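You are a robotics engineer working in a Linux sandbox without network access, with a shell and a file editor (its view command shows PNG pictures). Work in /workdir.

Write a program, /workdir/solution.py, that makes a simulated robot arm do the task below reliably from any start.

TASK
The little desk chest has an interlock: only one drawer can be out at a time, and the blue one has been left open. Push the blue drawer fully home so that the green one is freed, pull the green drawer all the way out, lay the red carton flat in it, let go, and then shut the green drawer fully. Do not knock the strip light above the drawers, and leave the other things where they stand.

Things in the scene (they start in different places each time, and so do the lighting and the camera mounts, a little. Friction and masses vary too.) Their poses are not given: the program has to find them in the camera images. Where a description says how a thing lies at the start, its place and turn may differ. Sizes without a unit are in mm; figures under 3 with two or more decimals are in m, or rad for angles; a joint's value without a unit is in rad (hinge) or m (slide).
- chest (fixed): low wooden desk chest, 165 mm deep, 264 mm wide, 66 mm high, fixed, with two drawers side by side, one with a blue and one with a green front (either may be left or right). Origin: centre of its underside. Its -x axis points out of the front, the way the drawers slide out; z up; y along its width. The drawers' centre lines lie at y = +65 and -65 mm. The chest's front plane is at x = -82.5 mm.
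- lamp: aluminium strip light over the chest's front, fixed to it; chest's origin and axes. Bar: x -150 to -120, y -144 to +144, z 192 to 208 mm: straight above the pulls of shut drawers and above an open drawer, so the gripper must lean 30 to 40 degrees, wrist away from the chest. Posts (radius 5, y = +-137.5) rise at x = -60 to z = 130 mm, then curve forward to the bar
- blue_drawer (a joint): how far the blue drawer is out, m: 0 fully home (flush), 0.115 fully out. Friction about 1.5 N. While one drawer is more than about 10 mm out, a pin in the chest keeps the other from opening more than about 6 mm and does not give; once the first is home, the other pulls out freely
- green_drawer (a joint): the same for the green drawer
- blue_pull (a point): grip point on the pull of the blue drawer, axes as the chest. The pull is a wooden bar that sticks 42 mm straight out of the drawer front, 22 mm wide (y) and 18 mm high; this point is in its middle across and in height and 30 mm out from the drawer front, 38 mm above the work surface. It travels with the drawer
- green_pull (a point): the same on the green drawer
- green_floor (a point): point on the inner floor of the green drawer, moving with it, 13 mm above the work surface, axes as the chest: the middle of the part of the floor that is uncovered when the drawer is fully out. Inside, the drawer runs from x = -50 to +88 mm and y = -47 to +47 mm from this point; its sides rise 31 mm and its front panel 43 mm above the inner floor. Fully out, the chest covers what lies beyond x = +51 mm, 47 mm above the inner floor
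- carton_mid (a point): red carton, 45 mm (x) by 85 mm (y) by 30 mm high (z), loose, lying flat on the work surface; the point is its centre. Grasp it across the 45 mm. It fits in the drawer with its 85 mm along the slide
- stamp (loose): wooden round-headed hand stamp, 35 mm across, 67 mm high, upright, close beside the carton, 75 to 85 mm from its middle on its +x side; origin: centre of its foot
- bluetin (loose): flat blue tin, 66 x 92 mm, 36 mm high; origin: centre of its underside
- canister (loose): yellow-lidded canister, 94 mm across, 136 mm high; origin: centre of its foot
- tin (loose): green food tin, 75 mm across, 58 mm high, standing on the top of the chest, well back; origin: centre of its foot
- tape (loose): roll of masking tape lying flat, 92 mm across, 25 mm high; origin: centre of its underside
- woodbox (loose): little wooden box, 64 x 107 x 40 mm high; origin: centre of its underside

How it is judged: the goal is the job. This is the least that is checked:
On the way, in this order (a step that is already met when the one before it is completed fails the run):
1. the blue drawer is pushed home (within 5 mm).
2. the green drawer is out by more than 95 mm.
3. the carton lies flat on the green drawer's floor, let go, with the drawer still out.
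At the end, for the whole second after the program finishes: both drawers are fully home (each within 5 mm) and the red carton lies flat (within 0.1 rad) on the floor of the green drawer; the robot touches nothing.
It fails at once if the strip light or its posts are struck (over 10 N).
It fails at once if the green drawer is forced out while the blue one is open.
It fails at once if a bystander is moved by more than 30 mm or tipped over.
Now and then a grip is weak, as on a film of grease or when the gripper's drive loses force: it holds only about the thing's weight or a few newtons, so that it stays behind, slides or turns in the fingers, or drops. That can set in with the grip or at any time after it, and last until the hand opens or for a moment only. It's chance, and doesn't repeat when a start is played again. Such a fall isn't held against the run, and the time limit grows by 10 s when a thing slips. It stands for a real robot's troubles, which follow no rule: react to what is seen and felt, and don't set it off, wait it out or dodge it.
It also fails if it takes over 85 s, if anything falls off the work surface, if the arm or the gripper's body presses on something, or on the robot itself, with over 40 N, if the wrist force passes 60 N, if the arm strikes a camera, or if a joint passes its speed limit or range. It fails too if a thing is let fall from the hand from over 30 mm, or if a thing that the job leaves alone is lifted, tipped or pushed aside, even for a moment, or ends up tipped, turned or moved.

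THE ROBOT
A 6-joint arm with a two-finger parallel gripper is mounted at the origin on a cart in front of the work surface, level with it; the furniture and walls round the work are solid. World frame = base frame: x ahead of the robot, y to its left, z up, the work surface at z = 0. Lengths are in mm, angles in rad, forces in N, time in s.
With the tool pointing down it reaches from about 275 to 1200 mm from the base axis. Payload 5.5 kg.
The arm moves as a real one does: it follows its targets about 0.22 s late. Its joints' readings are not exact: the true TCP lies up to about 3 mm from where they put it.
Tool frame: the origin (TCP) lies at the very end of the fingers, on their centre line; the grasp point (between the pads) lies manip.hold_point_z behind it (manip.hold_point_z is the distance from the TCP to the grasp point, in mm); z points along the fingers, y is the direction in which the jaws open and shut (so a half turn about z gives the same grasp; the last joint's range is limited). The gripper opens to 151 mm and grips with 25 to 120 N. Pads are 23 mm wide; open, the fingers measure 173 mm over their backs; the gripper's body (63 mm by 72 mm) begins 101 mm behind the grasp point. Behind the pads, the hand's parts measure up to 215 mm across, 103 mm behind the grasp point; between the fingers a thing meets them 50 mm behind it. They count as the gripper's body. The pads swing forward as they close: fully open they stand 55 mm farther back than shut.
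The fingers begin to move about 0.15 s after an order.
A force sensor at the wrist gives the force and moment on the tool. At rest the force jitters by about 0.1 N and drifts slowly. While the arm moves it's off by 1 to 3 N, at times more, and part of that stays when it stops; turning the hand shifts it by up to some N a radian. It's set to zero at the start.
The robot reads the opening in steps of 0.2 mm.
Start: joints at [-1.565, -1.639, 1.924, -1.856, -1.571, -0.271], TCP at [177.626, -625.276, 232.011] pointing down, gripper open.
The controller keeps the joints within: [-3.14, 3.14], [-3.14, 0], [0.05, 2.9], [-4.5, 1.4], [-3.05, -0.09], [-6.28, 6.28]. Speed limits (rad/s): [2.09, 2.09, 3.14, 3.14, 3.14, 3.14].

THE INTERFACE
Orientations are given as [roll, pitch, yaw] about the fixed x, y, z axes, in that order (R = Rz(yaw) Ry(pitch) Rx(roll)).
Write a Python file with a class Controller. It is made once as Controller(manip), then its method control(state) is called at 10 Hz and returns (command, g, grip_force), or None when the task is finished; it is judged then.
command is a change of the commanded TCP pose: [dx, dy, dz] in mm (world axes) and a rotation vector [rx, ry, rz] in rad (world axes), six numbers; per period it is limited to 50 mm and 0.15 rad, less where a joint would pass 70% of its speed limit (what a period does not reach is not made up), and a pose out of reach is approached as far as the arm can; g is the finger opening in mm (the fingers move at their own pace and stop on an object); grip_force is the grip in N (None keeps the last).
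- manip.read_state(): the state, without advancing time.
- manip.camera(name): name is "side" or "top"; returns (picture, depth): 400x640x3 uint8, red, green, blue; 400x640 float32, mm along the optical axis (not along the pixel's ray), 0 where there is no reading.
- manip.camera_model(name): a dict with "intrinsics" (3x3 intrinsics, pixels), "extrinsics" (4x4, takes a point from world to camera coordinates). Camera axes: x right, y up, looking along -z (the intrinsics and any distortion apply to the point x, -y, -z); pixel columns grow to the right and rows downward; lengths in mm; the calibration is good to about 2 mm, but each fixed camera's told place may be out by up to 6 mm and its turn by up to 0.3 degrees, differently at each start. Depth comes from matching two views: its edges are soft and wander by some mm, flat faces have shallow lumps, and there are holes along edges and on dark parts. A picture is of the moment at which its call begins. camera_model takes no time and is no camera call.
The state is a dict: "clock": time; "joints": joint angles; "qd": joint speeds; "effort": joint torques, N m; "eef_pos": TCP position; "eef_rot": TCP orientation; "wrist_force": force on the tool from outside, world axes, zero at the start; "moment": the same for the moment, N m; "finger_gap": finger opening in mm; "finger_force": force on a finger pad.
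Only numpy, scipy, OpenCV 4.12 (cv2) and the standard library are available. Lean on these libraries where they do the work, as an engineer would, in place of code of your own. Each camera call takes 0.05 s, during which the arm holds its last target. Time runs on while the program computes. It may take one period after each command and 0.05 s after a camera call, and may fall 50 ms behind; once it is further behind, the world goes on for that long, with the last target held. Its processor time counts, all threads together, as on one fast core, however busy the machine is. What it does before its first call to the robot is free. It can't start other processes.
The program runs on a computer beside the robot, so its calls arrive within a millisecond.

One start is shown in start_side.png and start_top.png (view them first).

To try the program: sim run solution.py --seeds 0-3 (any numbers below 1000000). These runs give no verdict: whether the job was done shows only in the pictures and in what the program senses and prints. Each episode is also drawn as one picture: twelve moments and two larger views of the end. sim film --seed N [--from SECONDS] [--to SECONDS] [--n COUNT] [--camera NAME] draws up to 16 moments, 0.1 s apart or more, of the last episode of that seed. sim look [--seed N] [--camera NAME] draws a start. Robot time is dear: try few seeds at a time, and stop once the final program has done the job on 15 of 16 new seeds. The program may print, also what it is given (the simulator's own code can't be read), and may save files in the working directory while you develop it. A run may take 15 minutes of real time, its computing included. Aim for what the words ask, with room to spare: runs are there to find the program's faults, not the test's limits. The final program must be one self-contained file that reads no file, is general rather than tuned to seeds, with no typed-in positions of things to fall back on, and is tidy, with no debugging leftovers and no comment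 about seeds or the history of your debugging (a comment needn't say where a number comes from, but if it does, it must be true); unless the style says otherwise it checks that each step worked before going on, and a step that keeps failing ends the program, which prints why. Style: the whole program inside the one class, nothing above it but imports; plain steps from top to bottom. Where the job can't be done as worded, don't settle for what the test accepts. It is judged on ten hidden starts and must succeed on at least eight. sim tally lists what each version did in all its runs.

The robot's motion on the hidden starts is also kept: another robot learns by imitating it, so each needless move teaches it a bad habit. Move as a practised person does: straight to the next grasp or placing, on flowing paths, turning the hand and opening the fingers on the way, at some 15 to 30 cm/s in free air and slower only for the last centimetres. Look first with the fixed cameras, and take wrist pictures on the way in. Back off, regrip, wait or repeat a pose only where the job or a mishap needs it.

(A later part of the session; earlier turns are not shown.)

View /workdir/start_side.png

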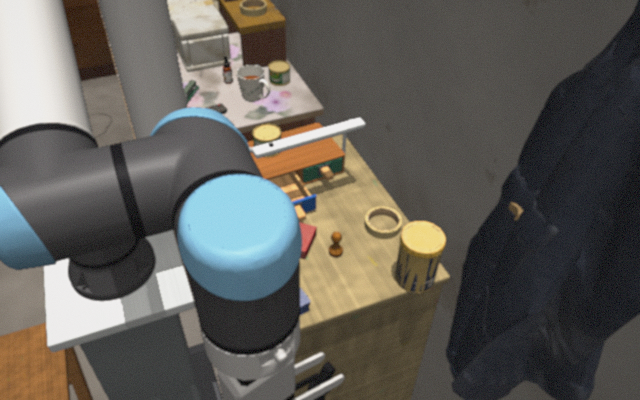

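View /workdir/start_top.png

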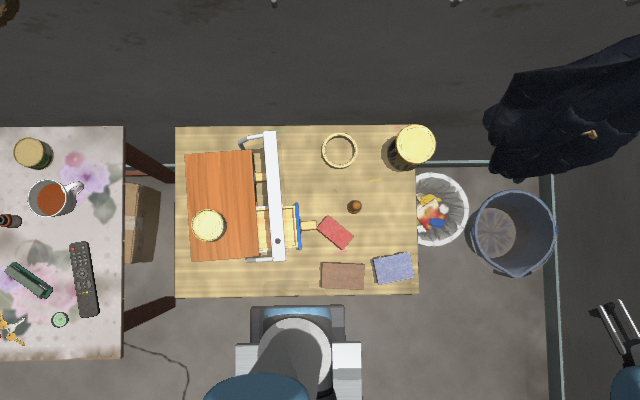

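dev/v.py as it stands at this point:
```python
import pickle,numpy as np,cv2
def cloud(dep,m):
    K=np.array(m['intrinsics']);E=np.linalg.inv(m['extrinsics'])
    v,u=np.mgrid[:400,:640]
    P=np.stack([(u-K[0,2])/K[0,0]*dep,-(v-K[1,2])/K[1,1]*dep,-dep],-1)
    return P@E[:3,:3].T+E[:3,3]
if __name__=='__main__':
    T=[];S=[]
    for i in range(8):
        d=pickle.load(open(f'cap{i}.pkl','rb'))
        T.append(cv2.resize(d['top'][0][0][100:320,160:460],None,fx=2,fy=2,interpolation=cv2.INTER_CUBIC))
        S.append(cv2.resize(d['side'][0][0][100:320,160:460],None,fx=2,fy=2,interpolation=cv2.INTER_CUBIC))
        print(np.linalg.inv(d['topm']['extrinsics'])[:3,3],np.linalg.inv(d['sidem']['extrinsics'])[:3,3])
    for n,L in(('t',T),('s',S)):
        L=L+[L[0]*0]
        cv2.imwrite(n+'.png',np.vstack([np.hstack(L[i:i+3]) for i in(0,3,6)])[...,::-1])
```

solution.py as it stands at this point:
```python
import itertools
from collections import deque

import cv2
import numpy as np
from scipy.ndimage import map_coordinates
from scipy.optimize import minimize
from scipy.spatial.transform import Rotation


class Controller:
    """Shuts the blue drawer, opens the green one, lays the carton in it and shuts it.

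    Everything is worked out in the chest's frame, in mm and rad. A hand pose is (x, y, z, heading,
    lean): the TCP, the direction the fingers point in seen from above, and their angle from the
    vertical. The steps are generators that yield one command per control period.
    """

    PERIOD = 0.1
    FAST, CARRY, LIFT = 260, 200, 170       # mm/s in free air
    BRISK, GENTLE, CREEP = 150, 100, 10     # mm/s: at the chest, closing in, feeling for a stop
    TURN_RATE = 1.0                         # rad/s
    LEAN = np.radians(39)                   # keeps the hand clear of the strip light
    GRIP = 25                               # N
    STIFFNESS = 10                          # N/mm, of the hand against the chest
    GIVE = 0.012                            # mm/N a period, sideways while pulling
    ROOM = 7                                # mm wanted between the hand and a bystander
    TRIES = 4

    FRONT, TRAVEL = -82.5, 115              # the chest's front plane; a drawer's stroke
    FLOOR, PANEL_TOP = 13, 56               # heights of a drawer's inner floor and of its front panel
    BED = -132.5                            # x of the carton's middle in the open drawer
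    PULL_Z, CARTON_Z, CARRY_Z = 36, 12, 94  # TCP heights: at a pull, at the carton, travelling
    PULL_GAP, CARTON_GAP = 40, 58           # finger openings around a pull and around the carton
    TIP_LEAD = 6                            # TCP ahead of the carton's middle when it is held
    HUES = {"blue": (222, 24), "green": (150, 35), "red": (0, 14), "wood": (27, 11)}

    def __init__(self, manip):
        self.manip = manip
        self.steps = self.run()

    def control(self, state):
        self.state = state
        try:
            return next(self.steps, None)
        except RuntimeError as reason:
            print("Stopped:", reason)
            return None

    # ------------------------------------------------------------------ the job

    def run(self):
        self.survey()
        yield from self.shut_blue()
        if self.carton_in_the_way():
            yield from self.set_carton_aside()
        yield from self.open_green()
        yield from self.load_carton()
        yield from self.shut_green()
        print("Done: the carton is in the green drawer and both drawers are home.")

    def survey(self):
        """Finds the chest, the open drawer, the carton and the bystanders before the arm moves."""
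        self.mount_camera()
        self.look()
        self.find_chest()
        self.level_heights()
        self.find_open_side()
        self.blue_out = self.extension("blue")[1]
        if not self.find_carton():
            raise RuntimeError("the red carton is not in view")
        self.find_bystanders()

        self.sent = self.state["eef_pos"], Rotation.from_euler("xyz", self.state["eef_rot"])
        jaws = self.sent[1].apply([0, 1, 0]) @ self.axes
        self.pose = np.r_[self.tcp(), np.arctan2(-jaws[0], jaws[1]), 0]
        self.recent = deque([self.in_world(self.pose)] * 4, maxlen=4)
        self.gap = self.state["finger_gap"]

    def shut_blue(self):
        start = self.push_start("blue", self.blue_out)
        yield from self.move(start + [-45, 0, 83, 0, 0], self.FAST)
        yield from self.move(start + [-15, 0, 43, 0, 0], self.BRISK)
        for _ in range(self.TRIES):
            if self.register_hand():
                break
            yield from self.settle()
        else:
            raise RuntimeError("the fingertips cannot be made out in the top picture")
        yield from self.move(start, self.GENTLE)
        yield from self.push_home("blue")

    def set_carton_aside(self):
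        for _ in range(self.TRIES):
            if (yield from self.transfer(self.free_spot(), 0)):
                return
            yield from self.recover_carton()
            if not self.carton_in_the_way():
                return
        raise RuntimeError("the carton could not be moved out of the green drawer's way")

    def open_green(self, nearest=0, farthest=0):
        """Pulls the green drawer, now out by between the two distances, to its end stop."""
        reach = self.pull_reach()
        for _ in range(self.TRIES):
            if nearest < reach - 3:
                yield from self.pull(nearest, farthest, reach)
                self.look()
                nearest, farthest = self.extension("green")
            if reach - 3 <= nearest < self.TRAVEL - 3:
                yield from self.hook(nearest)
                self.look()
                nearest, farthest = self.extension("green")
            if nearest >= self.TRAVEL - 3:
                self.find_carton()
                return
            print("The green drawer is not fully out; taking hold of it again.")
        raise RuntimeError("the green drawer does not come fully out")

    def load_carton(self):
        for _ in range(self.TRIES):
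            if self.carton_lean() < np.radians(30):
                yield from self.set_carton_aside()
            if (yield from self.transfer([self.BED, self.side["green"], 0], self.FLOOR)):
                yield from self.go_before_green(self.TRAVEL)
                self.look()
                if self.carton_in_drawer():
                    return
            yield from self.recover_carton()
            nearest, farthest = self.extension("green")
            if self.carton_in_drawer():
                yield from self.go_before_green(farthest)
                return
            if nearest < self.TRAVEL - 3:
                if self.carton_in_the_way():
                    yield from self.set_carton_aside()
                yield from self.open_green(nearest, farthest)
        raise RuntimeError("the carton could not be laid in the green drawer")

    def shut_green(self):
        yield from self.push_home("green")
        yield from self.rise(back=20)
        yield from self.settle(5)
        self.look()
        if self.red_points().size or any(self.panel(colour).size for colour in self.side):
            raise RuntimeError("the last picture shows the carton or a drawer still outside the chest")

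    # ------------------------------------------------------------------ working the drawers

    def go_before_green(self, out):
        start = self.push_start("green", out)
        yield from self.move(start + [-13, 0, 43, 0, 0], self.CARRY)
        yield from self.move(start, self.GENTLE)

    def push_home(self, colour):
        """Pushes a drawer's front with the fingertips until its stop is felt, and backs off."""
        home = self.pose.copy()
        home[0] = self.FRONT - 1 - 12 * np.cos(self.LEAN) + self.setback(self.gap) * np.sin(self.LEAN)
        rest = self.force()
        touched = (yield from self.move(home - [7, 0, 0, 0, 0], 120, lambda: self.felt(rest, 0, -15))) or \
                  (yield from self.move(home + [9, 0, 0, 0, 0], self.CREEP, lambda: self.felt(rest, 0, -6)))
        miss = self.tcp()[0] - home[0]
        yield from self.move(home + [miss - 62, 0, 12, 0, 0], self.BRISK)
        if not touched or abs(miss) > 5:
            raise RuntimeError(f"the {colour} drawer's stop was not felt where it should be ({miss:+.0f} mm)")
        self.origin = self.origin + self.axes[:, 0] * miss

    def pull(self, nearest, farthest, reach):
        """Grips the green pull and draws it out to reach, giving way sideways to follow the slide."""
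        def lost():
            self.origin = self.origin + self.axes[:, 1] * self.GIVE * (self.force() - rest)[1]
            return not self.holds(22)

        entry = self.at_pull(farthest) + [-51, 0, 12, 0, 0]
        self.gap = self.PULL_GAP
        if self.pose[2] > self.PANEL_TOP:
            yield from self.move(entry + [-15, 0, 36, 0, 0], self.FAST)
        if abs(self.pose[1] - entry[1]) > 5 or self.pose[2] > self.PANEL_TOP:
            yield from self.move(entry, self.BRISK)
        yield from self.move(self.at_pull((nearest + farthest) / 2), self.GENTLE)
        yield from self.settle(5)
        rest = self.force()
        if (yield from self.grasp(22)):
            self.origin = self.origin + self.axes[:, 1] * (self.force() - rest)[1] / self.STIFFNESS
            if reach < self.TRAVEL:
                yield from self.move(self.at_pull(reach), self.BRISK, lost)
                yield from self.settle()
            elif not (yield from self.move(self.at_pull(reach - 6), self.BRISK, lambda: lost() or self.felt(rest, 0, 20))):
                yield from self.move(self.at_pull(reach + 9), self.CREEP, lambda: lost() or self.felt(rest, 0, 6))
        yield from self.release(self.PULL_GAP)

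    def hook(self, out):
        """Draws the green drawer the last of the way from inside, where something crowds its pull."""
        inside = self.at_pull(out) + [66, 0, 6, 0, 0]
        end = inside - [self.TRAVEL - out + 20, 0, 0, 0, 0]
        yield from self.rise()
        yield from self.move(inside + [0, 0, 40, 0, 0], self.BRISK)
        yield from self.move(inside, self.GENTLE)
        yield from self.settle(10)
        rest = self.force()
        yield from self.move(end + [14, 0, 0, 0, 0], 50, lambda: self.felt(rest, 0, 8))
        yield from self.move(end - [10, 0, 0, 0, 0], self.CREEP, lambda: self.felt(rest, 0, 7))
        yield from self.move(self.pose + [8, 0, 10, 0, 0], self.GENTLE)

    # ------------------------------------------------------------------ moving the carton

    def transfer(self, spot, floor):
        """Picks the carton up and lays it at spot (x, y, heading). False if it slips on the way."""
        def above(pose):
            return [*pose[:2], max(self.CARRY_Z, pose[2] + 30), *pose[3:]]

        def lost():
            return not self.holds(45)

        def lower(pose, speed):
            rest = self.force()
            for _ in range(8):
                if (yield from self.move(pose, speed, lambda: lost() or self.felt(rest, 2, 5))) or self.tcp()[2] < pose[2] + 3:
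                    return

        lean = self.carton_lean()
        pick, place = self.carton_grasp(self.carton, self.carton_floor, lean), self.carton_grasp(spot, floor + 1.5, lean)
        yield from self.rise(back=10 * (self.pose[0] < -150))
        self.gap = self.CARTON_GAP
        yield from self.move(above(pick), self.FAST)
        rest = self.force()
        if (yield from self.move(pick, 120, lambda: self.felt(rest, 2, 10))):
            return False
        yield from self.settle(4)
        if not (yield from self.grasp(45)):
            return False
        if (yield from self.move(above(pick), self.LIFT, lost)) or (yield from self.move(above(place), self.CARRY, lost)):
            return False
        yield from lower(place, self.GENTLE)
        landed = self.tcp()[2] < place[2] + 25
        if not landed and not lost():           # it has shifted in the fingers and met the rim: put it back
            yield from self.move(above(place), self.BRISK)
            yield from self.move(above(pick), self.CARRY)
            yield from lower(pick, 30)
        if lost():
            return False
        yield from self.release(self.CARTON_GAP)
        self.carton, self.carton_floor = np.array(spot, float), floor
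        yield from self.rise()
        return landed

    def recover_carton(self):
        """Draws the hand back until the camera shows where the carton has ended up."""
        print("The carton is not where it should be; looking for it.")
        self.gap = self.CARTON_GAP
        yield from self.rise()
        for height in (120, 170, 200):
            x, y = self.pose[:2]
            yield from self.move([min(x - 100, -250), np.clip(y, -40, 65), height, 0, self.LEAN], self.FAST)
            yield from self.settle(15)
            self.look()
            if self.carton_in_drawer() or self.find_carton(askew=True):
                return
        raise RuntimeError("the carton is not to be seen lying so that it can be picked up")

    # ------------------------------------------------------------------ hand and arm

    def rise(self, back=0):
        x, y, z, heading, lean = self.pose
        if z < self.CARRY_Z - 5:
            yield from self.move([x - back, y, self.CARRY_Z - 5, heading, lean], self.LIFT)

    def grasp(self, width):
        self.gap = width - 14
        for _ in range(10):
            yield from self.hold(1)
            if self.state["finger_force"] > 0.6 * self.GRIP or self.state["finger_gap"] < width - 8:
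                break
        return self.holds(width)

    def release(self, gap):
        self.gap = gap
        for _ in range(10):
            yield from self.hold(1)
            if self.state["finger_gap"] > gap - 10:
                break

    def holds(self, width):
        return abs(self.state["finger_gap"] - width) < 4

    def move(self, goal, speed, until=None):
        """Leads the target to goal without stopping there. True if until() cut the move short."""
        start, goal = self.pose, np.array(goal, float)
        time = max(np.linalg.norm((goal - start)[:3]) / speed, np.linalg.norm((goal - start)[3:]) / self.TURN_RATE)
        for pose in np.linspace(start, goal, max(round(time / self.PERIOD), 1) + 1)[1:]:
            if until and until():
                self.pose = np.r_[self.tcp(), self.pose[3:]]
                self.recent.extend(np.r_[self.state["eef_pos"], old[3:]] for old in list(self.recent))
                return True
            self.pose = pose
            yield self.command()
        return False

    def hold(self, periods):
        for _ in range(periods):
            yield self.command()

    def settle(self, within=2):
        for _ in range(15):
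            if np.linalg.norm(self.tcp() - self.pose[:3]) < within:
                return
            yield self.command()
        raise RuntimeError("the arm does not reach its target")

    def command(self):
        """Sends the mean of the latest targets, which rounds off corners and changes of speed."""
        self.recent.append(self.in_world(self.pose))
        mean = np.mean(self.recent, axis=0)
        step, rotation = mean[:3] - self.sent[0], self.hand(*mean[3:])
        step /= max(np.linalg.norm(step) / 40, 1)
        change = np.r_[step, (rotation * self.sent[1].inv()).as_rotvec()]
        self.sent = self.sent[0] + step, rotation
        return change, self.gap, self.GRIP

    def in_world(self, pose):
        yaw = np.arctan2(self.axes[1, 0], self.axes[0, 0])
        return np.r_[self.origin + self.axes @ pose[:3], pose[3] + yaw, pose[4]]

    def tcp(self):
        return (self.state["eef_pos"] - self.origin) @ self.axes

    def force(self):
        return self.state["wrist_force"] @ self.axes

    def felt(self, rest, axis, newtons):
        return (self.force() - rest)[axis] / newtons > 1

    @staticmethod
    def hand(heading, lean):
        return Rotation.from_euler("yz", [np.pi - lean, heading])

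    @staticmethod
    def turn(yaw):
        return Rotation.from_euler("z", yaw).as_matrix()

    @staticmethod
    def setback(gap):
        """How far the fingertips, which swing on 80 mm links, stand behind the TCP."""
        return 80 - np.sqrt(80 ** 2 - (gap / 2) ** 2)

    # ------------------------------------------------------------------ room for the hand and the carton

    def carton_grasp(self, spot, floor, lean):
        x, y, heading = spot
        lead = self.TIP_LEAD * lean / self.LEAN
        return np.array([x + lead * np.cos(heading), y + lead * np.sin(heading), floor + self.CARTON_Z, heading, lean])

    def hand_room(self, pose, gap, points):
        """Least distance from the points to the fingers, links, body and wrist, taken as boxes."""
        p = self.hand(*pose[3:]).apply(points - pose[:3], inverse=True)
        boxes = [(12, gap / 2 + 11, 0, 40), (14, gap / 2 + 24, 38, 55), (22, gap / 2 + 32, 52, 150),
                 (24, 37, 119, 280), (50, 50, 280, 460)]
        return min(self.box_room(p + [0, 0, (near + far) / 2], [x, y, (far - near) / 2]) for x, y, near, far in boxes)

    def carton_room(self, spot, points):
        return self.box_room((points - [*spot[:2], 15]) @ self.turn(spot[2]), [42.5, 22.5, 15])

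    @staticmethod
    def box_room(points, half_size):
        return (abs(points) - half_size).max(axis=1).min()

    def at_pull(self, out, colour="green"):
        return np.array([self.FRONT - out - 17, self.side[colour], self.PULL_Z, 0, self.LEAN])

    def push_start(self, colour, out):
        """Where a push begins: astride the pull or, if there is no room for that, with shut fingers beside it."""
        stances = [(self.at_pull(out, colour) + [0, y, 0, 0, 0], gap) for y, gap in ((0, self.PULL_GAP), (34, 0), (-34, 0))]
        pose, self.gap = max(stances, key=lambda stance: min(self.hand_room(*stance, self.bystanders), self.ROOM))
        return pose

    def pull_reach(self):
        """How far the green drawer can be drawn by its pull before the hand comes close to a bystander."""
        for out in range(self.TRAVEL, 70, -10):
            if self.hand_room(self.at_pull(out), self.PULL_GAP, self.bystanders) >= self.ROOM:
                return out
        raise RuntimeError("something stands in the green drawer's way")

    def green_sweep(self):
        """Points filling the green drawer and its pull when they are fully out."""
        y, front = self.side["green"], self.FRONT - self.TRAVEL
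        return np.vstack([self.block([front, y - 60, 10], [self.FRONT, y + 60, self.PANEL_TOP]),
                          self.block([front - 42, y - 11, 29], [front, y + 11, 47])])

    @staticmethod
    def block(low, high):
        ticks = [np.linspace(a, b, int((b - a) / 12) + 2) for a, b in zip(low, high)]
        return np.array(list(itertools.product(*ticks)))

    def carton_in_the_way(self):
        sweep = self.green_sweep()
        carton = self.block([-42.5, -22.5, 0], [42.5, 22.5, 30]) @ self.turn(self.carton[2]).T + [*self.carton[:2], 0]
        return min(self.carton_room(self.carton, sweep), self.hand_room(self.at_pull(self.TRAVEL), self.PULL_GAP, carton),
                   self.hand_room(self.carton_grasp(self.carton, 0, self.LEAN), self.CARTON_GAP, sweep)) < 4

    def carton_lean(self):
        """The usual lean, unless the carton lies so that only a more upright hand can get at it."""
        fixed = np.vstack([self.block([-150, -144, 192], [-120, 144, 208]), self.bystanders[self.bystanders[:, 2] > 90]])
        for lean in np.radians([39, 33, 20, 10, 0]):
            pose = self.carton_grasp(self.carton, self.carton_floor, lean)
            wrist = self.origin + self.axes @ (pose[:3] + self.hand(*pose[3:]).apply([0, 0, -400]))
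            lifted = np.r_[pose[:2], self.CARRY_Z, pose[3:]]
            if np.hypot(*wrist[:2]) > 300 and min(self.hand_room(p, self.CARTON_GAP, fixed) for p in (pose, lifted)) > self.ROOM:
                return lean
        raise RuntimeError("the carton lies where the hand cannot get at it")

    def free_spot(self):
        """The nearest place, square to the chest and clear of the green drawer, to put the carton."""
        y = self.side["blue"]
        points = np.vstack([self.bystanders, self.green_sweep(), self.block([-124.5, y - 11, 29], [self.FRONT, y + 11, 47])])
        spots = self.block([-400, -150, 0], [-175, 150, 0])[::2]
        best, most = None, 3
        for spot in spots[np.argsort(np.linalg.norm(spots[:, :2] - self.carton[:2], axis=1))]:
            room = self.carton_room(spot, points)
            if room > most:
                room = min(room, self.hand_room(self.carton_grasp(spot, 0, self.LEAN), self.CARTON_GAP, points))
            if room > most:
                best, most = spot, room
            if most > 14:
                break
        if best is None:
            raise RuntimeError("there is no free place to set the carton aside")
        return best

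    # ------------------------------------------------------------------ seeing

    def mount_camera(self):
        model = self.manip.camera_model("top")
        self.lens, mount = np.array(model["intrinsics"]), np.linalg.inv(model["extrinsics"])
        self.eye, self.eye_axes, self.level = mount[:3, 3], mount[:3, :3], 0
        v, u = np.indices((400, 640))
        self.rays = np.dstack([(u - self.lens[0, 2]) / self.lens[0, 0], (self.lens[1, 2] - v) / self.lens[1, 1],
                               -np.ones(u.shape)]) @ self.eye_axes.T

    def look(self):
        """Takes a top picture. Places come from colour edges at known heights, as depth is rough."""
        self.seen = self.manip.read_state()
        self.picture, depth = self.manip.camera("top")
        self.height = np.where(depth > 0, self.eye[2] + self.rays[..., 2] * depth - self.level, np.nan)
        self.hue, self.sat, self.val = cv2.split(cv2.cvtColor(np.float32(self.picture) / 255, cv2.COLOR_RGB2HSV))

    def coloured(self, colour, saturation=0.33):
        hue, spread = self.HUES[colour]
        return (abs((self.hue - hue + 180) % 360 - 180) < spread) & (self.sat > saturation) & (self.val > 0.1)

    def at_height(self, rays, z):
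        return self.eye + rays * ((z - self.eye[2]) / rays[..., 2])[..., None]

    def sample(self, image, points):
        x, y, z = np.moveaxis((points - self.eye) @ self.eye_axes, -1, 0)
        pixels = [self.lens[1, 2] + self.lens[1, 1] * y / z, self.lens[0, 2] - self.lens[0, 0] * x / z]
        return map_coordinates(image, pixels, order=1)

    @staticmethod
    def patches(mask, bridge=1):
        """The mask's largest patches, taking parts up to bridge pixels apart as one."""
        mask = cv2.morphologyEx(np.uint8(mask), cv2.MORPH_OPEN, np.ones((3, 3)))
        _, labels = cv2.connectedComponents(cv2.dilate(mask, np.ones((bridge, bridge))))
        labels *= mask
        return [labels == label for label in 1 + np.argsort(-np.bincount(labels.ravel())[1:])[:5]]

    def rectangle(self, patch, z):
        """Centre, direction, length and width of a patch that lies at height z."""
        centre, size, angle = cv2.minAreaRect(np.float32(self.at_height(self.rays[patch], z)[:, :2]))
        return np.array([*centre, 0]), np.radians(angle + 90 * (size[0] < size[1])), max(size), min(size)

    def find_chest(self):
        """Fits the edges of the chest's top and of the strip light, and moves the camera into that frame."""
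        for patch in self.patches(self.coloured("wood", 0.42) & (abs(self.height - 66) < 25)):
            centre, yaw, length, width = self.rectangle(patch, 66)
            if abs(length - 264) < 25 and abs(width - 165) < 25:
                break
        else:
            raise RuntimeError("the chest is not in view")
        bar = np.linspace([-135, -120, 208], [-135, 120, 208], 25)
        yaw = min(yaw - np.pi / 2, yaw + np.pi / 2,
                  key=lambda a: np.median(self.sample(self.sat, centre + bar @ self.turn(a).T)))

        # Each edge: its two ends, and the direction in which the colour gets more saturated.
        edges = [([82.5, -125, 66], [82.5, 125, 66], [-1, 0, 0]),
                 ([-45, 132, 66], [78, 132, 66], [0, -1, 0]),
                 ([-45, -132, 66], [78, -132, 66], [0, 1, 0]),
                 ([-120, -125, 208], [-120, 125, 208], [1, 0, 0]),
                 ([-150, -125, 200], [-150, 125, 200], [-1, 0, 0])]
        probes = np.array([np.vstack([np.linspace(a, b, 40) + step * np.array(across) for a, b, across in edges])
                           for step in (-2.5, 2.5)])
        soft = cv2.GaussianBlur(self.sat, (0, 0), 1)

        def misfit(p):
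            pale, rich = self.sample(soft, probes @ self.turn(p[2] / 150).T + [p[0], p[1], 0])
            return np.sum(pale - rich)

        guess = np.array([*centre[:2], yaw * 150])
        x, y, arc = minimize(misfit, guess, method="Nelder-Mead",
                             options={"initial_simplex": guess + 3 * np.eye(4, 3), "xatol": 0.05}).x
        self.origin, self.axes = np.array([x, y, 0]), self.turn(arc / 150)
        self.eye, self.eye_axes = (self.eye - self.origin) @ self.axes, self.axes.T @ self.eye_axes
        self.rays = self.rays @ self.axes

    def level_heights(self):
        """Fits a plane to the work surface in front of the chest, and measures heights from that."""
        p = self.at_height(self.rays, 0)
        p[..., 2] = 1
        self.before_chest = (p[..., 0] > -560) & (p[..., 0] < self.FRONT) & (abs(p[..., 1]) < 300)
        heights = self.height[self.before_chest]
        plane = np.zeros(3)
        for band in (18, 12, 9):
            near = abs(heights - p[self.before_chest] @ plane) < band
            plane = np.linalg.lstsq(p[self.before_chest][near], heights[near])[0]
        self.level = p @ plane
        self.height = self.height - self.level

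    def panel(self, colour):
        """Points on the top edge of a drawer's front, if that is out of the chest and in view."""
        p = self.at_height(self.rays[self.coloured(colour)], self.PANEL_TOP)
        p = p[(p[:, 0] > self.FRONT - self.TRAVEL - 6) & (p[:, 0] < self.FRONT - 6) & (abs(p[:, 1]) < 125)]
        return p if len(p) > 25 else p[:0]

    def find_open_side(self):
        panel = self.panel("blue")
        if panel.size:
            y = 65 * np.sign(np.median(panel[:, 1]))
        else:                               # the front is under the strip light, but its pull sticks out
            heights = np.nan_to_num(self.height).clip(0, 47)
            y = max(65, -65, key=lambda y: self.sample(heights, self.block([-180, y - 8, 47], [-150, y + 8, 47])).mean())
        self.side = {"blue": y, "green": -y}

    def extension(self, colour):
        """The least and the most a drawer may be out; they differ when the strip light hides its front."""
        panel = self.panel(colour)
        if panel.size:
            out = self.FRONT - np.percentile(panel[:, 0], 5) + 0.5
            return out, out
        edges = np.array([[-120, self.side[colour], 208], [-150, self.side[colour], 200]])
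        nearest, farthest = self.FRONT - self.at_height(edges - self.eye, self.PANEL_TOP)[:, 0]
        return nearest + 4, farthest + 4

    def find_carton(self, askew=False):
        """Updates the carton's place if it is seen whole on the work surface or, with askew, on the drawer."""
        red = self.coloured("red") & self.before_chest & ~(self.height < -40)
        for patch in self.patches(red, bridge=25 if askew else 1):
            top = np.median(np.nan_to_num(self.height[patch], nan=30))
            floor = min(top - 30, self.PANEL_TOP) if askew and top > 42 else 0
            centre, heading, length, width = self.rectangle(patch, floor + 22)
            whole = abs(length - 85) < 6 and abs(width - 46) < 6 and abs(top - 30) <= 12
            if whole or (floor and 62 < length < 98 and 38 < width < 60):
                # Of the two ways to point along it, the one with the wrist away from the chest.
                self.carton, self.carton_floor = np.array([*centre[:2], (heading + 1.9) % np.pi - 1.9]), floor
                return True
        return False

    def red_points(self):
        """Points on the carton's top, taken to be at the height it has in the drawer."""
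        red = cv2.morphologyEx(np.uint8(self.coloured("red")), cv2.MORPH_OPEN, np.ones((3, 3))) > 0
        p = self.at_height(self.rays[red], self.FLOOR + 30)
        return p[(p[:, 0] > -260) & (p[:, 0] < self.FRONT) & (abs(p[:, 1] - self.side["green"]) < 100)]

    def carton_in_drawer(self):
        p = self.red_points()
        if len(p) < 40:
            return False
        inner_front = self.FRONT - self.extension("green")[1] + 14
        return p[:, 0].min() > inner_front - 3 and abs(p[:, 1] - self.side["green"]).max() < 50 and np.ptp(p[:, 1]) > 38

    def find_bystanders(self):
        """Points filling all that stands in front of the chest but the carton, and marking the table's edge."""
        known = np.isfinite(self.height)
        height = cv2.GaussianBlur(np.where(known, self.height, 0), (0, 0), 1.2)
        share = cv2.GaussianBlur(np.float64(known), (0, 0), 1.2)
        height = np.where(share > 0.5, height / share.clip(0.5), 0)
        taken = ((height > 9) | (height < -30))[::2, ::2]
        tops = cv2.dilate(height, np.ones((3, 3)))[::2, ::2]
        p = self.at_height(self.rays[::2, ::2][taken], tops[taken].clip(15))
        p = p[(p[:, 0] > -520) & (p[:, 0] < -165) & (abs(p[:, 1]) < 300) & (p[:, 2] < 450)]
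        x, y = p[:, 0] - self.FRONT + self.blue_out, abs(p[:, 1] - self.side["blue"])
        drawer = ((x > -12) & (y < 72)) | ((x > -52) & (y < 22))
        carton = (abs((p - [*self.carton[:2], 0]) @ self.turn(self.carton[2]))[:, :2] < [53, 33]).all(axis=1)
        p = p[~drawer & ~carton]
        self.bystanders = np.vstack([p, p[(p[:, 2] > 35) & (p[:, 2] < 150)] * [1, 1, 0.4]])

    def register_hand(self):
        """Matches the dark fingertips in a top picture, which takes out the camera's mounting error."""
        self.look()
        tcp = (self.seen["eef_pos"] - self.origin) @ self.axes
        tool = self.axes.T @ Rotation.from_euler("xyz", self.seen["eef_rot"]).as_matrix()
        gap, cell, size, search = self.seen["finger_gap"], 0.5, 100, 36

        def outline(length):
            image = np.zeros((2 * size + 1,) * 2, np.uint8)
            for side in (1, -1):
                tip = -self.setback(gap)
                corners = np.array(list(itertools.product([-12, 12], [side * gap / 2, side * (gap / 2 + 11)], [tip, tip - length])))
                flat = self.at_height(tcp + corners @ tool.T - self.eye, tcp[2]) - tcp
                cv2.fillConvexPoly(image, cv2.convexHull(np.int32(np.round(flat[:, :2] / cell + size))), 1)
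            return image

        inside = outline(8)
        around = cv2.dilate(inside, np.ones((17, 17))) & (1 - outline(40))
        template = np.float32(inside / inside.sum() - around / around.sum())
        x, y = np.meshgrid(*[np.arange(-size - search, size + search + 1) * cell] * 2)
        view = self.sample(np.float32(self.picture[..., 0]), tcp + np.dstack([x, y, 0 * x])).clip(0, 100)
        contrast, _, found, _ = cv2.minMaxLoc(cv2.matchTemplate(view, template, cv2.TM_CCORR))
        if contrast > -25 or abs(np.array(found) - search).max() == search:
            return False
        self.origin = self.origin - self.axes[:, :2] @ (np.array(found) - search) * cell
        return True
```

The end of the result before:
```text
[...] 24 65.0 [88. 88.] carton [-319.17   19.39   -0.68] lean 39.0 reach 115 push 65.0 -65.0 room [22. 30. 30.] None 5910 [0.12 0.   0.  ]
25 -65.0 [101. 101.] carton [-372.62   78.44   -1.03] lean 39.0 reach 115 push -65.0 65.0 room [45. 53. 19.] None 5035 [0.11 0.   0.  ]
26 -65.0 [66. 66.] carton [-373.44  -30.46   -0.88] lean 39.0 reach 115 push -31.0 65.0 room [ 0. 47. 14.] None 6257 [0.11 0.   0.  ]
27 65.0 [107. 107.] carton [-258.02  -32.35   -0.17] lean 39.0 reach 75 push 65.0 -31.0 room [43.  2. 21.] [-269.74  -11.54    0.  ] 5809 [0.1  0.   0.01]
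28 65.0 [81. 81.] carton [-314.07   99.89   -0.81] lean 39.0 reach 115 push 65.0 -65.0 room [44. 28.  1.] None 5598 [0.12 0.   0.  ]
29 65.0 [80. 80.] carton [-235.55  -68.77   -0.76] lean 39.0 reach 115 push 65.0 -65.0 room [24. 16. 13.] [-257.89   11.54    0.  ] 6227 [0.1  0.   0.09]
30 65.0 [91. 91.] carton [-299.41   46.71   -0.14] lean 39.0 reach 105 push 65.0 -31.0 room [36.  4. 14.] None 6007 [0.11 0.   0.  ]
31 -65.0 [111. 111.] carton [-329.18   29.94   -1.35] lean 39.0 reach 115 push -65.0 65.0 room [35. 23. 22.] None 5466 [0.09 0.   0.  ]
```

```bash
cd /workdir; python3 - <<'E'
s=open('solution.py').read()
def rep(a,b,n=1):
    global s
    assert s.count(a)==n,(a,s.count(a))
    s=s.replace(a,b)
a=s.index("        def misfit(p):");b=s.index("        self.origin, self.axes = np.array([x, y, 0])")
s=s[:a]+'''        def contrast(place, shifts=np.zeros((1, 3))):
            points = probes @ self.turn(place[2] / 150).T + [place[0], place[1], 0]
            pale, rich = self.sample(soft, points[:, None] + shifts[:, None])
            return rich - pale

        # The turn is counted in mm along a 150 mm arm, so that all three unknowns are on one scale.
        shifts = np.array(list(itertools.product(range(-24, 25, 3), range(-24, 25, 3), [0])))
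        turns = yaw * 150 + np.arange(-12, 13, 4)
        scores = np.array([contrast([*centre[:2], arc], shifts).sum(axis=1) for arc in turns])
        best_turn, best_shift = np.unravel_index(scores.argmax(), scores.shape)
        guess = np.r_[(centre + shifts[best_shift])[:2], turns[best_turn]]
        x, y, arc = minimize(lambda place: -contrast(place).sum(), guess, method="Nelder-Mead",
                             options={"initial_simplex": guess + 2 * np.eye(4, 3), "xatol": 0.05}).x
        if contrast([x, y, arc]).reshape(len(edges), -1).mean(axis=1).min() < 0.04:
            raise RuntimeError("the chest's edges cannot be made out")
'''+s[b:]
rep("(p[:, 0] < -165) & (abs(p[:, 1]) < 300)","(p[:, 0] < -180) & (abs(p[:, 1]) < 300)")
rep("self.block([-400, -150, 0], [-175, 150, 0])[::2]","self.block([-400, -120, 0], [-180, 120, 0])[::2]")
open('solution.py','w').write(s)
E
cd dev; cat > off2.py <<'E'
import sys
src=open('../solution.py').read().replace("        if contrast([x, y, arc])","        print(contrast([x, y, arc]).reshape(5,-1).mean(1).round(2),(np.array([x,y,arc])-[*centre[:2],yaw*150]).round(1),end=' ')\n        if contrast([x, y, arc])")
exec(src)
import pickle,time
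np.set_printoptions(suppress=True,precision=2)
class M:
    def __init__(s,i): s.d=pickle.load(open(f'cap{i}.pkl','rb'))
    def camera(s,n): return s.d[n][0]
    def camera_model(s,n): return s.d[n+'m']
    def read_state(s): return s.d['st']
for i in range(32):
    print(i,end=' ')
    c=Controller(M(i));c.state=c.manip.read_state();t=time.time();c.survey();t=time.time()-t
    pc=c.carton_grasp(c.carton,0,c.carton_lean());B=c.bystanders;B=B[(np.linalg.norm(B-pc[:3],axis=1)<130)&(B[:,2]>22)]
    r=[c.hand_room(pc,58,b[None]) for b in B];k=np.argmin(r)
    print(round(t,2),round(r[k]),((B[k]-[*c.carton[:2],0])@c.turn(c.carton[2])).round(),c.push_start('blue',c.blue_out)[1])
E
python3 off2.py
```

```text
0 [0.18 0.19 0.18 0.24 0.23] [-0.6  2.8  2.8] 0.17 1 [-44.  62.  37.] -65.0
1 [0.15 0.17 0.17 0.23 0.19] [0.1 1.3 0.7] 0.15 26 [ 29. -78.  47.] -65.0
2 [0.15 0.18 0.17 0.18 0.18] [-0.2  0.2  0.1] 0.15 11 [-43.  72.  29.] -65.0
3 [0.17 0.18 0.17 0.22 0.17] [-0.2  0.3  0.7] 0.17 24 [ 26. -73.  46.] -65.0
4 [0.16 0.18 0.17 0.23 0.21] [-0.1  0.7 -0.4] 0.19 13 [ 10. -65.  49.] -65.0
5 [0.17 0.16 0.15 0.19 0.22] [-0.   0.8 -0.2] 0.16 18 [ 14. -71.  50.] -65.0
6 [0.2  0.18 0.16 0.19 0.18] [ 0.3  3.  -1.6] 0.16 21 [ 16. -74.  45.] 65.0
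7 [0.18 0.19 0.18 0.22 0.21] [-0.2  2.1  0.4] 0.16 25 [ 26. -78.  45.] -65.0
8 [0.16 0.18 0.18 0.22 0.2 ] [ 0.1  2.  -0.1] 0.16 17 [ 10. -70.  48.] 65.0
9 [0.14 0.16 0.16 0.21 0.2 ] [-0.1  0.4  0.2] 0.14 23 [ 13. -84.  57.] -65.0
10 [0.17 0.17 0.17 0.19 0.19] [0.1 2.4 0.4] 0.14 6 [-22.  59.  33.] -65.0
11 [0.18 0.18 0.17 0.22 0.2 ] [-0.1  0.4  0. ] 0.14 10 [-48.  69.  28.] -65.0
12 [0.15 0.17 0.17 0.21 0.2 ] [-0.   0.6  0.7] 0.14 14 [  7. -65.  44.] 65.0
13 [0.14 0.15 0.16 0.22 0.2 ] [-0.   0.3 -0.9] 0.14 24 [-74. -34.  37.] 65.0
14 [0.2  0.17 0.16 0.22 0.21] [-0.1  5.  -0.1] 0.14 15 [  3. -68.  39.] -65.0
15 [0.14 0.14 0.15 0.25 0.24] [-0.8  1.6  2.6] 0.14 10 [-58. -71.  40.] -65.0
16 [0.18 0.17 0.16 0.22 0.2 ] [-0.1  0.7 -0.1] 0.14 20 [ 17. -73.  46.] -65.0
17 [0.17 0.16 0.17 0.19 0.19] [-0.3  0.2 -0.2] 0.16 18 [  4. -71.  39.] 65.0
18 [0.17 0.17 0.18 0.21 0.18] [-0.3  2.3  2.4] 0.15 19 [ 28. -59.  23.] 65.0
19 [0.15 0.15 0.15 0.18 0.2 ] [ 0.4 -0.2  0.3] 0.14 19 [ 19. -72.  47.] -65.0
20 [0.19 0.17 0.16 0.17 0.21] [-0.3  2.5  0.9] 0.16 25 [ 21. -78.  51.] 65.0
21 [0.17 0.17 0.17 0.24 0.23] [-0.4  1.7  0.9] 0.17 21 [ 22. -73.  48.] 65.0
22 [0.16 0.16 0.17 0.2  0.18] [-0.6  0.4  0.7] 0.2 20 [  6. -80.  53.] -65.0
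23 [0.14 0.15 0.15 0.2  0.2 ] [-0.3  1.  -0.2] 0.16 22 [ 23. -73.  47.] 65.0
24 [0.18 0.18 0.18 0.19 0.18] [-0.6 -0.6  1. ] 0.18 31 [ 33. -74.  42.] 65.0
25 [0.17 0.17 0.17 0.2  0.2 ] [-0.4  1.8 -0.2] 0.18 19 [ 13. -72.  44.] -65.0
26 [0.18 0.19 0.18 0.2  0.27] [0.1 1.2 0.5] 0.19 14 [ -1. -75.  55.] -31.0
27 [0.15 0.16 0.16 0.23 0.22] [ 0.   1.5 -0. ] 0.18 24 [ 22. -69.  43.] 65.0
28 [0.17 0.17 0.17 0.17 0.17] [-0.1 -0.1  0.5] 0.18 1 [-43.  62.  37.] 65.0
29 [0.17 0.17 0.17 0.22 0.21] [-0.2  0.4 -0.4] 0.18 13 [  1. -65.  40.] 65.0
30 [0.19 0.2  0.19 0.2  0.18] [-0.8 -0.5  0.2] 0.17 14 [ -0. -73.  56.] 65.0
31 [0.19 0.19 0.19 0.18 0.17] [-0.1  0.6  0.2] 0.17 23 [ 25. -63.  23.] -65.0
```

```bash
cd /workdir; python3 - <<'E'
s=open('solution.py').read()
def rep(a,b,n=1):
    global s
    assert s.count(a)==n,(a,s.count(a))
    s=s.replace(a,b)
a=s.index("    def carton_lean(self):");b=s.index("    def free_spot(")
s=s[:a]+'''    def carton_lean(self):
        """The usual lean, unless the carton lies so that only a more upright hand can get at it."""
        high = np.vstack([self.block([-150, -144, 192], [-120, 144, 208]), self.bystanders[self.bystanders[:, 2] > 90]])
        low = self.bystanders[self.bystanders[:, 2] > 22]
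        options = []
        for lean in np.radians([39, 33, 20, 10, 0]):
            pose = self.carton_grasp(self.carton, self.carton_floor, lean)
            lifted = np.r_[pose[:2], self.CARRY_Z, pose[3:]]
            wrist = self.origin + self.axes @ (pose[:3] + self.hand(*pose[3:]).apply([0, 0, -400]))
            if np.hypot(*wrist[:2]) > 300 and min(self.hand_room(p, self.CARTON_GAP, high) for p in (pose, lifted)) > self.ROOM:
                options.append((lean >= self.LEAST_LEAN, min(self.hand_room(pose, self.CARTON_GAP, low), self.ROOM), lean))
        if not options:
            raise RuntimeError("the carton lies where the hand cannot get at it")
        return max(options)[2]

'''+s[b:]
rep("self.carton_lean() < np.radians(30)","self.carton_lean() < self.LEAST_LEAN")
rep("    LEAN = np.radians(39)                   # keeps the hand clear of the strip light","    LEAN, LEAST_LEAN = np.radians([39, 30])  # to keep the hand clear of the strip light")
rep("36, 12, 94","36, 14, 94")
open('solution.py','w').write(s)
E
cd dev; cat >> off2.py <<'E'
    if i in(0,26,27,28,30):
        B=c.bystanders;p=c.at_pull(c.blue_out,'blue') if i==26 else c.at_pull(115)
        r=[c.hand_room(p,40,b[None]) for b in B];k=np.argsort(r)[:3];print(np.degrees(c.carton_lean()),B[k],np.array(r)[k])
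E
python3 off2.py | grep -A4 -E '^(0|26|27|28|30) '; cd ..; python3 dev/mk.py; sim run dev/dbg.py --seeds 28-33
```

```text
0 [0.18 0.19 0.18 0.24 0.23] [-0.6  2.8  2.8] 0.19 7 [-44.  62.  37.] -65.0
33.0 [[-289.31  158.76   23.44]
 [-294.02  158.65   28.53]
 [-298.68  158.53   33.94]] [44.04 44.5  44.71]
1 [0.15 0.17 0.17 0.23 0.19] [0.1 1.3 0.7] 0.16 27 [ 29. -78.  47.] -65.0
--
26 [0.18 0.19 0.18 0.2  0.27] [0.1 1.2 0.5] 0.18 15 [ -1. -75.  55.] -31.0
39.0 [[-180.25  -88.49   25.61]
 [-269.78 -116.42   15.  ]
 [-269.2  -121.58   15.  ]] [ 5.75 70.01 70.26]
27 [0.15 0.16 0.16 0.23 0.22] [ 0.   1.5 -0. ] 0.19 24 [ 36. -64.  28.] 65.0
39.0 [[-247.57 -107.23   54.96]
 [-247.75 -111.77   58.33]
 [-242.68 -111.86   60.08]] [2.45 2.77 2.86]
28 [0.17 0.17 0.17 0.17 0.17] [-0.1 -0.1  0.5] 0.21 6 [-43.  62.  37.] 65.0
33.0 [[-519.52 -142.63  413.78]
 [-516.48 -143.67  411.99]
 [-512.91 -144.09  422.96]] [27.63 28.67 29.09]
29 [0.17 0.17 0.17 0.22 0.21] [-0.2  0.4 -0.4] 0.2 14 [  5. -67.  49.] 65.0
30 [0.19 0.2  0.19 0.2  0.18] [-0.8 -0.5  0.2] 0.2 15 [  3. -68.  46.] 65.0
39.0 [[-235.92  -99.53   38.4 ]
 [-235.95  -94.59   37.09]
 [-231.21 -100.71   31.22]] [3.53 3.98 4.71]
31 [0.19 0.19 0.19 0.18 0.17] [-0.1  0.6  0.2] 0.18 23 [ 25. -63.  23.] -65.0
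seed 28: ran (21.7 s, 0.05 s of it while the program computed)
  peaks (forces smoothed over 0.04 s; joint_speed as a share of its limit): {'wrist_N': 19.91, 'joint_speed': 0.27}
  printed:
    ext blue [66.3 66.3]
    blue side -65.0 carton [-373.4  -30.5   -0.9] in way False 34340175.pkl
    register True [-4.5 -3.   0. ]
      t=3.1 origin shift [-4.5 -3.   0. ]
      t=5.7 origin shift [-0.  0.  0.]
      t=7.5 origin shift [-0.  -0.3  0. ]
      t=7.7 origin shift [-0.  -0.1  0. ]
      t=7.8 origin shift [-0.  -0.1  0. ]
      t=7.8 origin shift [-0. -0.  0.]
      t=8.0 origin shift [-0. -0.  0.]
      t=8.1 origin shift [0. 0. 0.]
      t=8.2 origin shift [-0.  0.  0.]
      t=8.2 origin shift [0.  0.1 0. ]
      t=8.3 origin shift [0.  0.1 0. ]
      t=8.4 origin shift [0.  0.1 0. ]
      t=8.6 origin shift [0.  0.1 0. ]
      t=8.7 origin shift [0.  0.1 0. ]
      t=8.8 origin shift [0. 0. 0.]
      t=8.8 origin shift [0. 0. 0.]
      t=8.9 origin shift [0. 0. 0.]
      t=9.1 origin shift [0. 0. 0.]
      t=9.2 origin shift [ 0. -0.  0.]
      t=9.2 origin shift [ 0. -0.  0.]
      t=9.3 origin shift [-0. -0.  0.]
    ext green [115. 115.]
    ext green [115. 115.]
      t=19.6 origin shift [ 0.5 -0.   0. ]
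    Done: the carton is in the green drawer and both drawers are home.
seed 29: ran (28.6 s)
  peaks (forces smoothed over 0.04 s; joint_speed as a share of its limit): {'wrist_N': 15.73, 'joint_speed': 0.16}
  printed:
    ext blue [107.4 107.4]
    blue side 65.0 carton [-2.58e+02 -3.24e+01 -2.00e-01] in way True 70186539.pkl
    register True [ 3.  -3.5  0. ]
      t=2.6 origin shift [ 3.  -3.5  0. ]
      t=5.4 origin shift [-2.3  0.   0. ]
      t=12.2 origin shift [-0.  -0.7  0. ]
      t=12.3 origin shift [ 0.  -0.1  0. ]
      t=12.4 origin shift [-0.  -0.1  0. ]
      t=12.5 origin shift [-0.  -0.1  0. ]
      t=12.6 origin shift [-0.  -0.1  0. ]
    ext green [73.3 73.3]
    ext green [114.2 114.2]
    ext green [113.9 113.9]
      t=26.4 origin shift [-0.1 -0.   0. ]
    Done: the carton is in the green drawer and both drawers are home.
seed 30: ran (21.65 s)
  peaks (forces smoothed over 0.04 s; joint_speed as a share of its limit): {'wrist_N': 18.23, 'joint_speed': 0.3}
  printed:
    ext blue [81.1 81.1]
    blue side 65.0 carton [-314.1   99.9   -0.8] in way False 35473672.pkl
    register True [ 5. -8.  0.]
      t=2.8 origin shift [ 5. -8.  0.]
      t=5.5 origin shift [-0.1 -0.   0. ]
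      t=7.7 origin shift [-0.   0.2  0. ]
      t=7.8 origin shift [-0. -0.  0.]
      t=7.9 origin shift [-0. -0.  0.]
      t=8.0 origin shift [-0. -0.  0.]
      t=8.1 origin shift [-0. -0.  0.]
      t=8.2 origin shift [ 0. -0.  0.]
      t=8.3 origin shift [0. 0. 0.]
      t=8.4 origin shift [-0.  0.  0.]
      t=8.5 origin shift [0. 0. 0.]
      t=8.6 origin shift [-0.  0.  0.]
      t=8.7 origin shift [-0.  0.  0.]
      t=8.8 origin shift [-0.  0.  0.]
      t=8.9 origin shift [-0. -0.  0.]
      t=9.0 origin shift [-0. -0.  0.]
      t=9.1 origin shift [ 0. -0.  0.]
      t=9.2 origin shift [ 0. -0.  0.]
      t=9.3 origin shift [-0. -0.  0.]
      t=9.4 origin shift [-0. -0.  0.]
      t=9.5 origin shift [ 0. -0.  0.]
    ext green [113.7 113.7]
    ext green [113.4 113.4]
      t=19.5 origin shift [0.3 0.  0. ]
    Done: the carton is in the green drawer and both drawers are home.
seed 31: ran (26.15 s)
  peaks (forces smoothed over 0.04 s; joint_speed as a share of its limit): {'wrist_N': 20.18, 'joint_speed': 0.33}
  printed:
    ext blue [79.9 79.9]
    blue side 65.0 carton [-235.5  -68.8   -0.8] in way True 45268593.pkl
    register True [-0.  5.  0.]
      t=2.8 origin shift [-0.  5.  0.]
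      t=5.5 origin shift [-0.4  0.   0. ]
      t=13.2 origin shift [-0.  0.  0.]
      t=13.3 origin shift [ 0. -0.  0.]
      t=13.4 origin shift [-0. -0.  0.]
      t=13.5 origin shift [ 0. -0.  0.]
      t=13.6 origin shift [-0. -0.  0.]
      t=13.7 origin shift [-0. -0.  0.]
      t=13.8 origin shift [-0. -0.  0.]
      t=13.9 origin shift [-0. -0.  0.]
      t=14.0 origin shift [-0.  0.  0.]
      t=14.1 origin shift [-0.  0.  0.]
      t=14.2 origin shift [ 0. -0.  0.]
      t=14.3 origin shift [ 0. -0.  0.]
      t=14.4 origin shift [-0. -0.  0.]
      t=14.5 origin shift [ 0. -0.  0.]
      t=14.6 origin shift [ 0. -0.  0.]
      t=14.7 origin shift [-0. -0.  0.]
      t=14.8 origin shift [ 0. -0.  0.]
      t=14.9 origin shift [-0. -0.  0.]
      t=15.0 origin shift [-0.  -0.1  0. ]
    ext green [114.5 114.5]
    ext green [114.5 114.5]
      t=24.0 origin shift [ 0.5 -0.   0. ]
    Done: the carton is in the green drawer and both drawers are home.
seed 32: ran (24.1 s)
  peaks (forces smoothed over 0.04 s; joint_speed as a share of its limit): {'wrist_N': 19.16, 'joint_speed': 0.25}
  printed:
    ext blue [91.3 91.3]
    blue side 65.0 carton [-2.994e+02  4.670e+01 -1.000e-01] in way False 76556878.pkl
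    register True [-6. -2.  0.]
      t=2.8 origin shift [-6. -2.  0.]
      t=5.4 origin shift [-2.5  0.   0. ]
      t=7.6 origin shift [-0.   0.4  0. ]
      t=7.7 origin shift [-0.  0.  0.]
      t=7.8 origin shift [ 0. -0.  0.]
      t=7.9 origin shift [-0. -0.  0.]
      t=8.0 origin shift [ 0. -0.  0.]
      t=8.1 origin shift [-0. -0.  0.]
      t=8.2 origin shift [-0. -0.  0.]
    ext green [102.6 102.6]
    ext green [114.9 114.9]
    ext green [114.8 114.8]
      t=21.9 origin shift [ 0.5 -0.   0. ]
    Done: the carton is in the green drawer and both drawers are home.
seed 33: ran (22.45 s)
  peaks (forces smoothed over 0.04 s; joint_speed as a share of its limit): {'wrist_N': 19.29, 'joint_speed': 0.33}
  printed:
    ext blue [111.1 111.1]
    blue side -65.0 carton [-329.2   29.9   -1.3] in way False 53149645.pkl
    register True [ 3.5 -2.   0. ]
      t=3.0 origin shift [ 3.5 -2.   0. ]
      t=5.8 origin shift [-2.1  0.   0. ]
      t=8.0 origin shift [0.  0.6 0. ]
      t=8.1 origin shift [-0.  0.  0.]
      t=8.2 origin shift [-0.  0.  0.]
      t=8.3 origin shift [-0.  0.  0.]
      t=8.4 origin shift [ 0. -0.  0.]
      t=8.5 origin shift [-0. -0.  0.]
      t=8.6 origin shift [-0. -0.  0.]
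      t=8.7 origin shift [-0. -0.  0.]
      t=8.8 origin shift [-0. -0.  0.]
      t=8.9 origin shift [ 0. -0.  0.]
      t=9.0 origin shift [ 0. -0.  0.]
      t=9.1 origin shift [-0. -0.  0.]
      t=9.2 origin shift [-0. -0.  0.]
      t=9.3 origin shift [-0. -0.  0.]
      t=9.4 origin shift [ 0. -0.  0.]
      t=9.5 origin shift [-0. -0.  0.]
      t=9.6 origin shift [ 0. -0.  0.]
      t=9.7 origin shift [ 0. -0.  0.]
      t=9.8 origin shift [ 0.  -0.1  0. ]
    ext green [114.6 114.6]
    ext green [114.4 114.4]
      t=20.3 origin shift [-0.3 -0.   0. ]
    Done: the carton is in the green drawer and both drawers are home.
seed 28 drawn, picture: /workdir/pics/film_41_28.png
seed 29 drawn, picture: /workdir/pics/film_41_29.png
seed 30 drawn, picture: /workdir/pics/film_41_30.png
seed 31 drawn, picture: /workdir/pics/film_41_31.png
seed 32 drawn, picture: /workdir/pics/film_41_32.png
seed 33 drawn, picture: /workdir/pics/film_41_33.png
6 run
```

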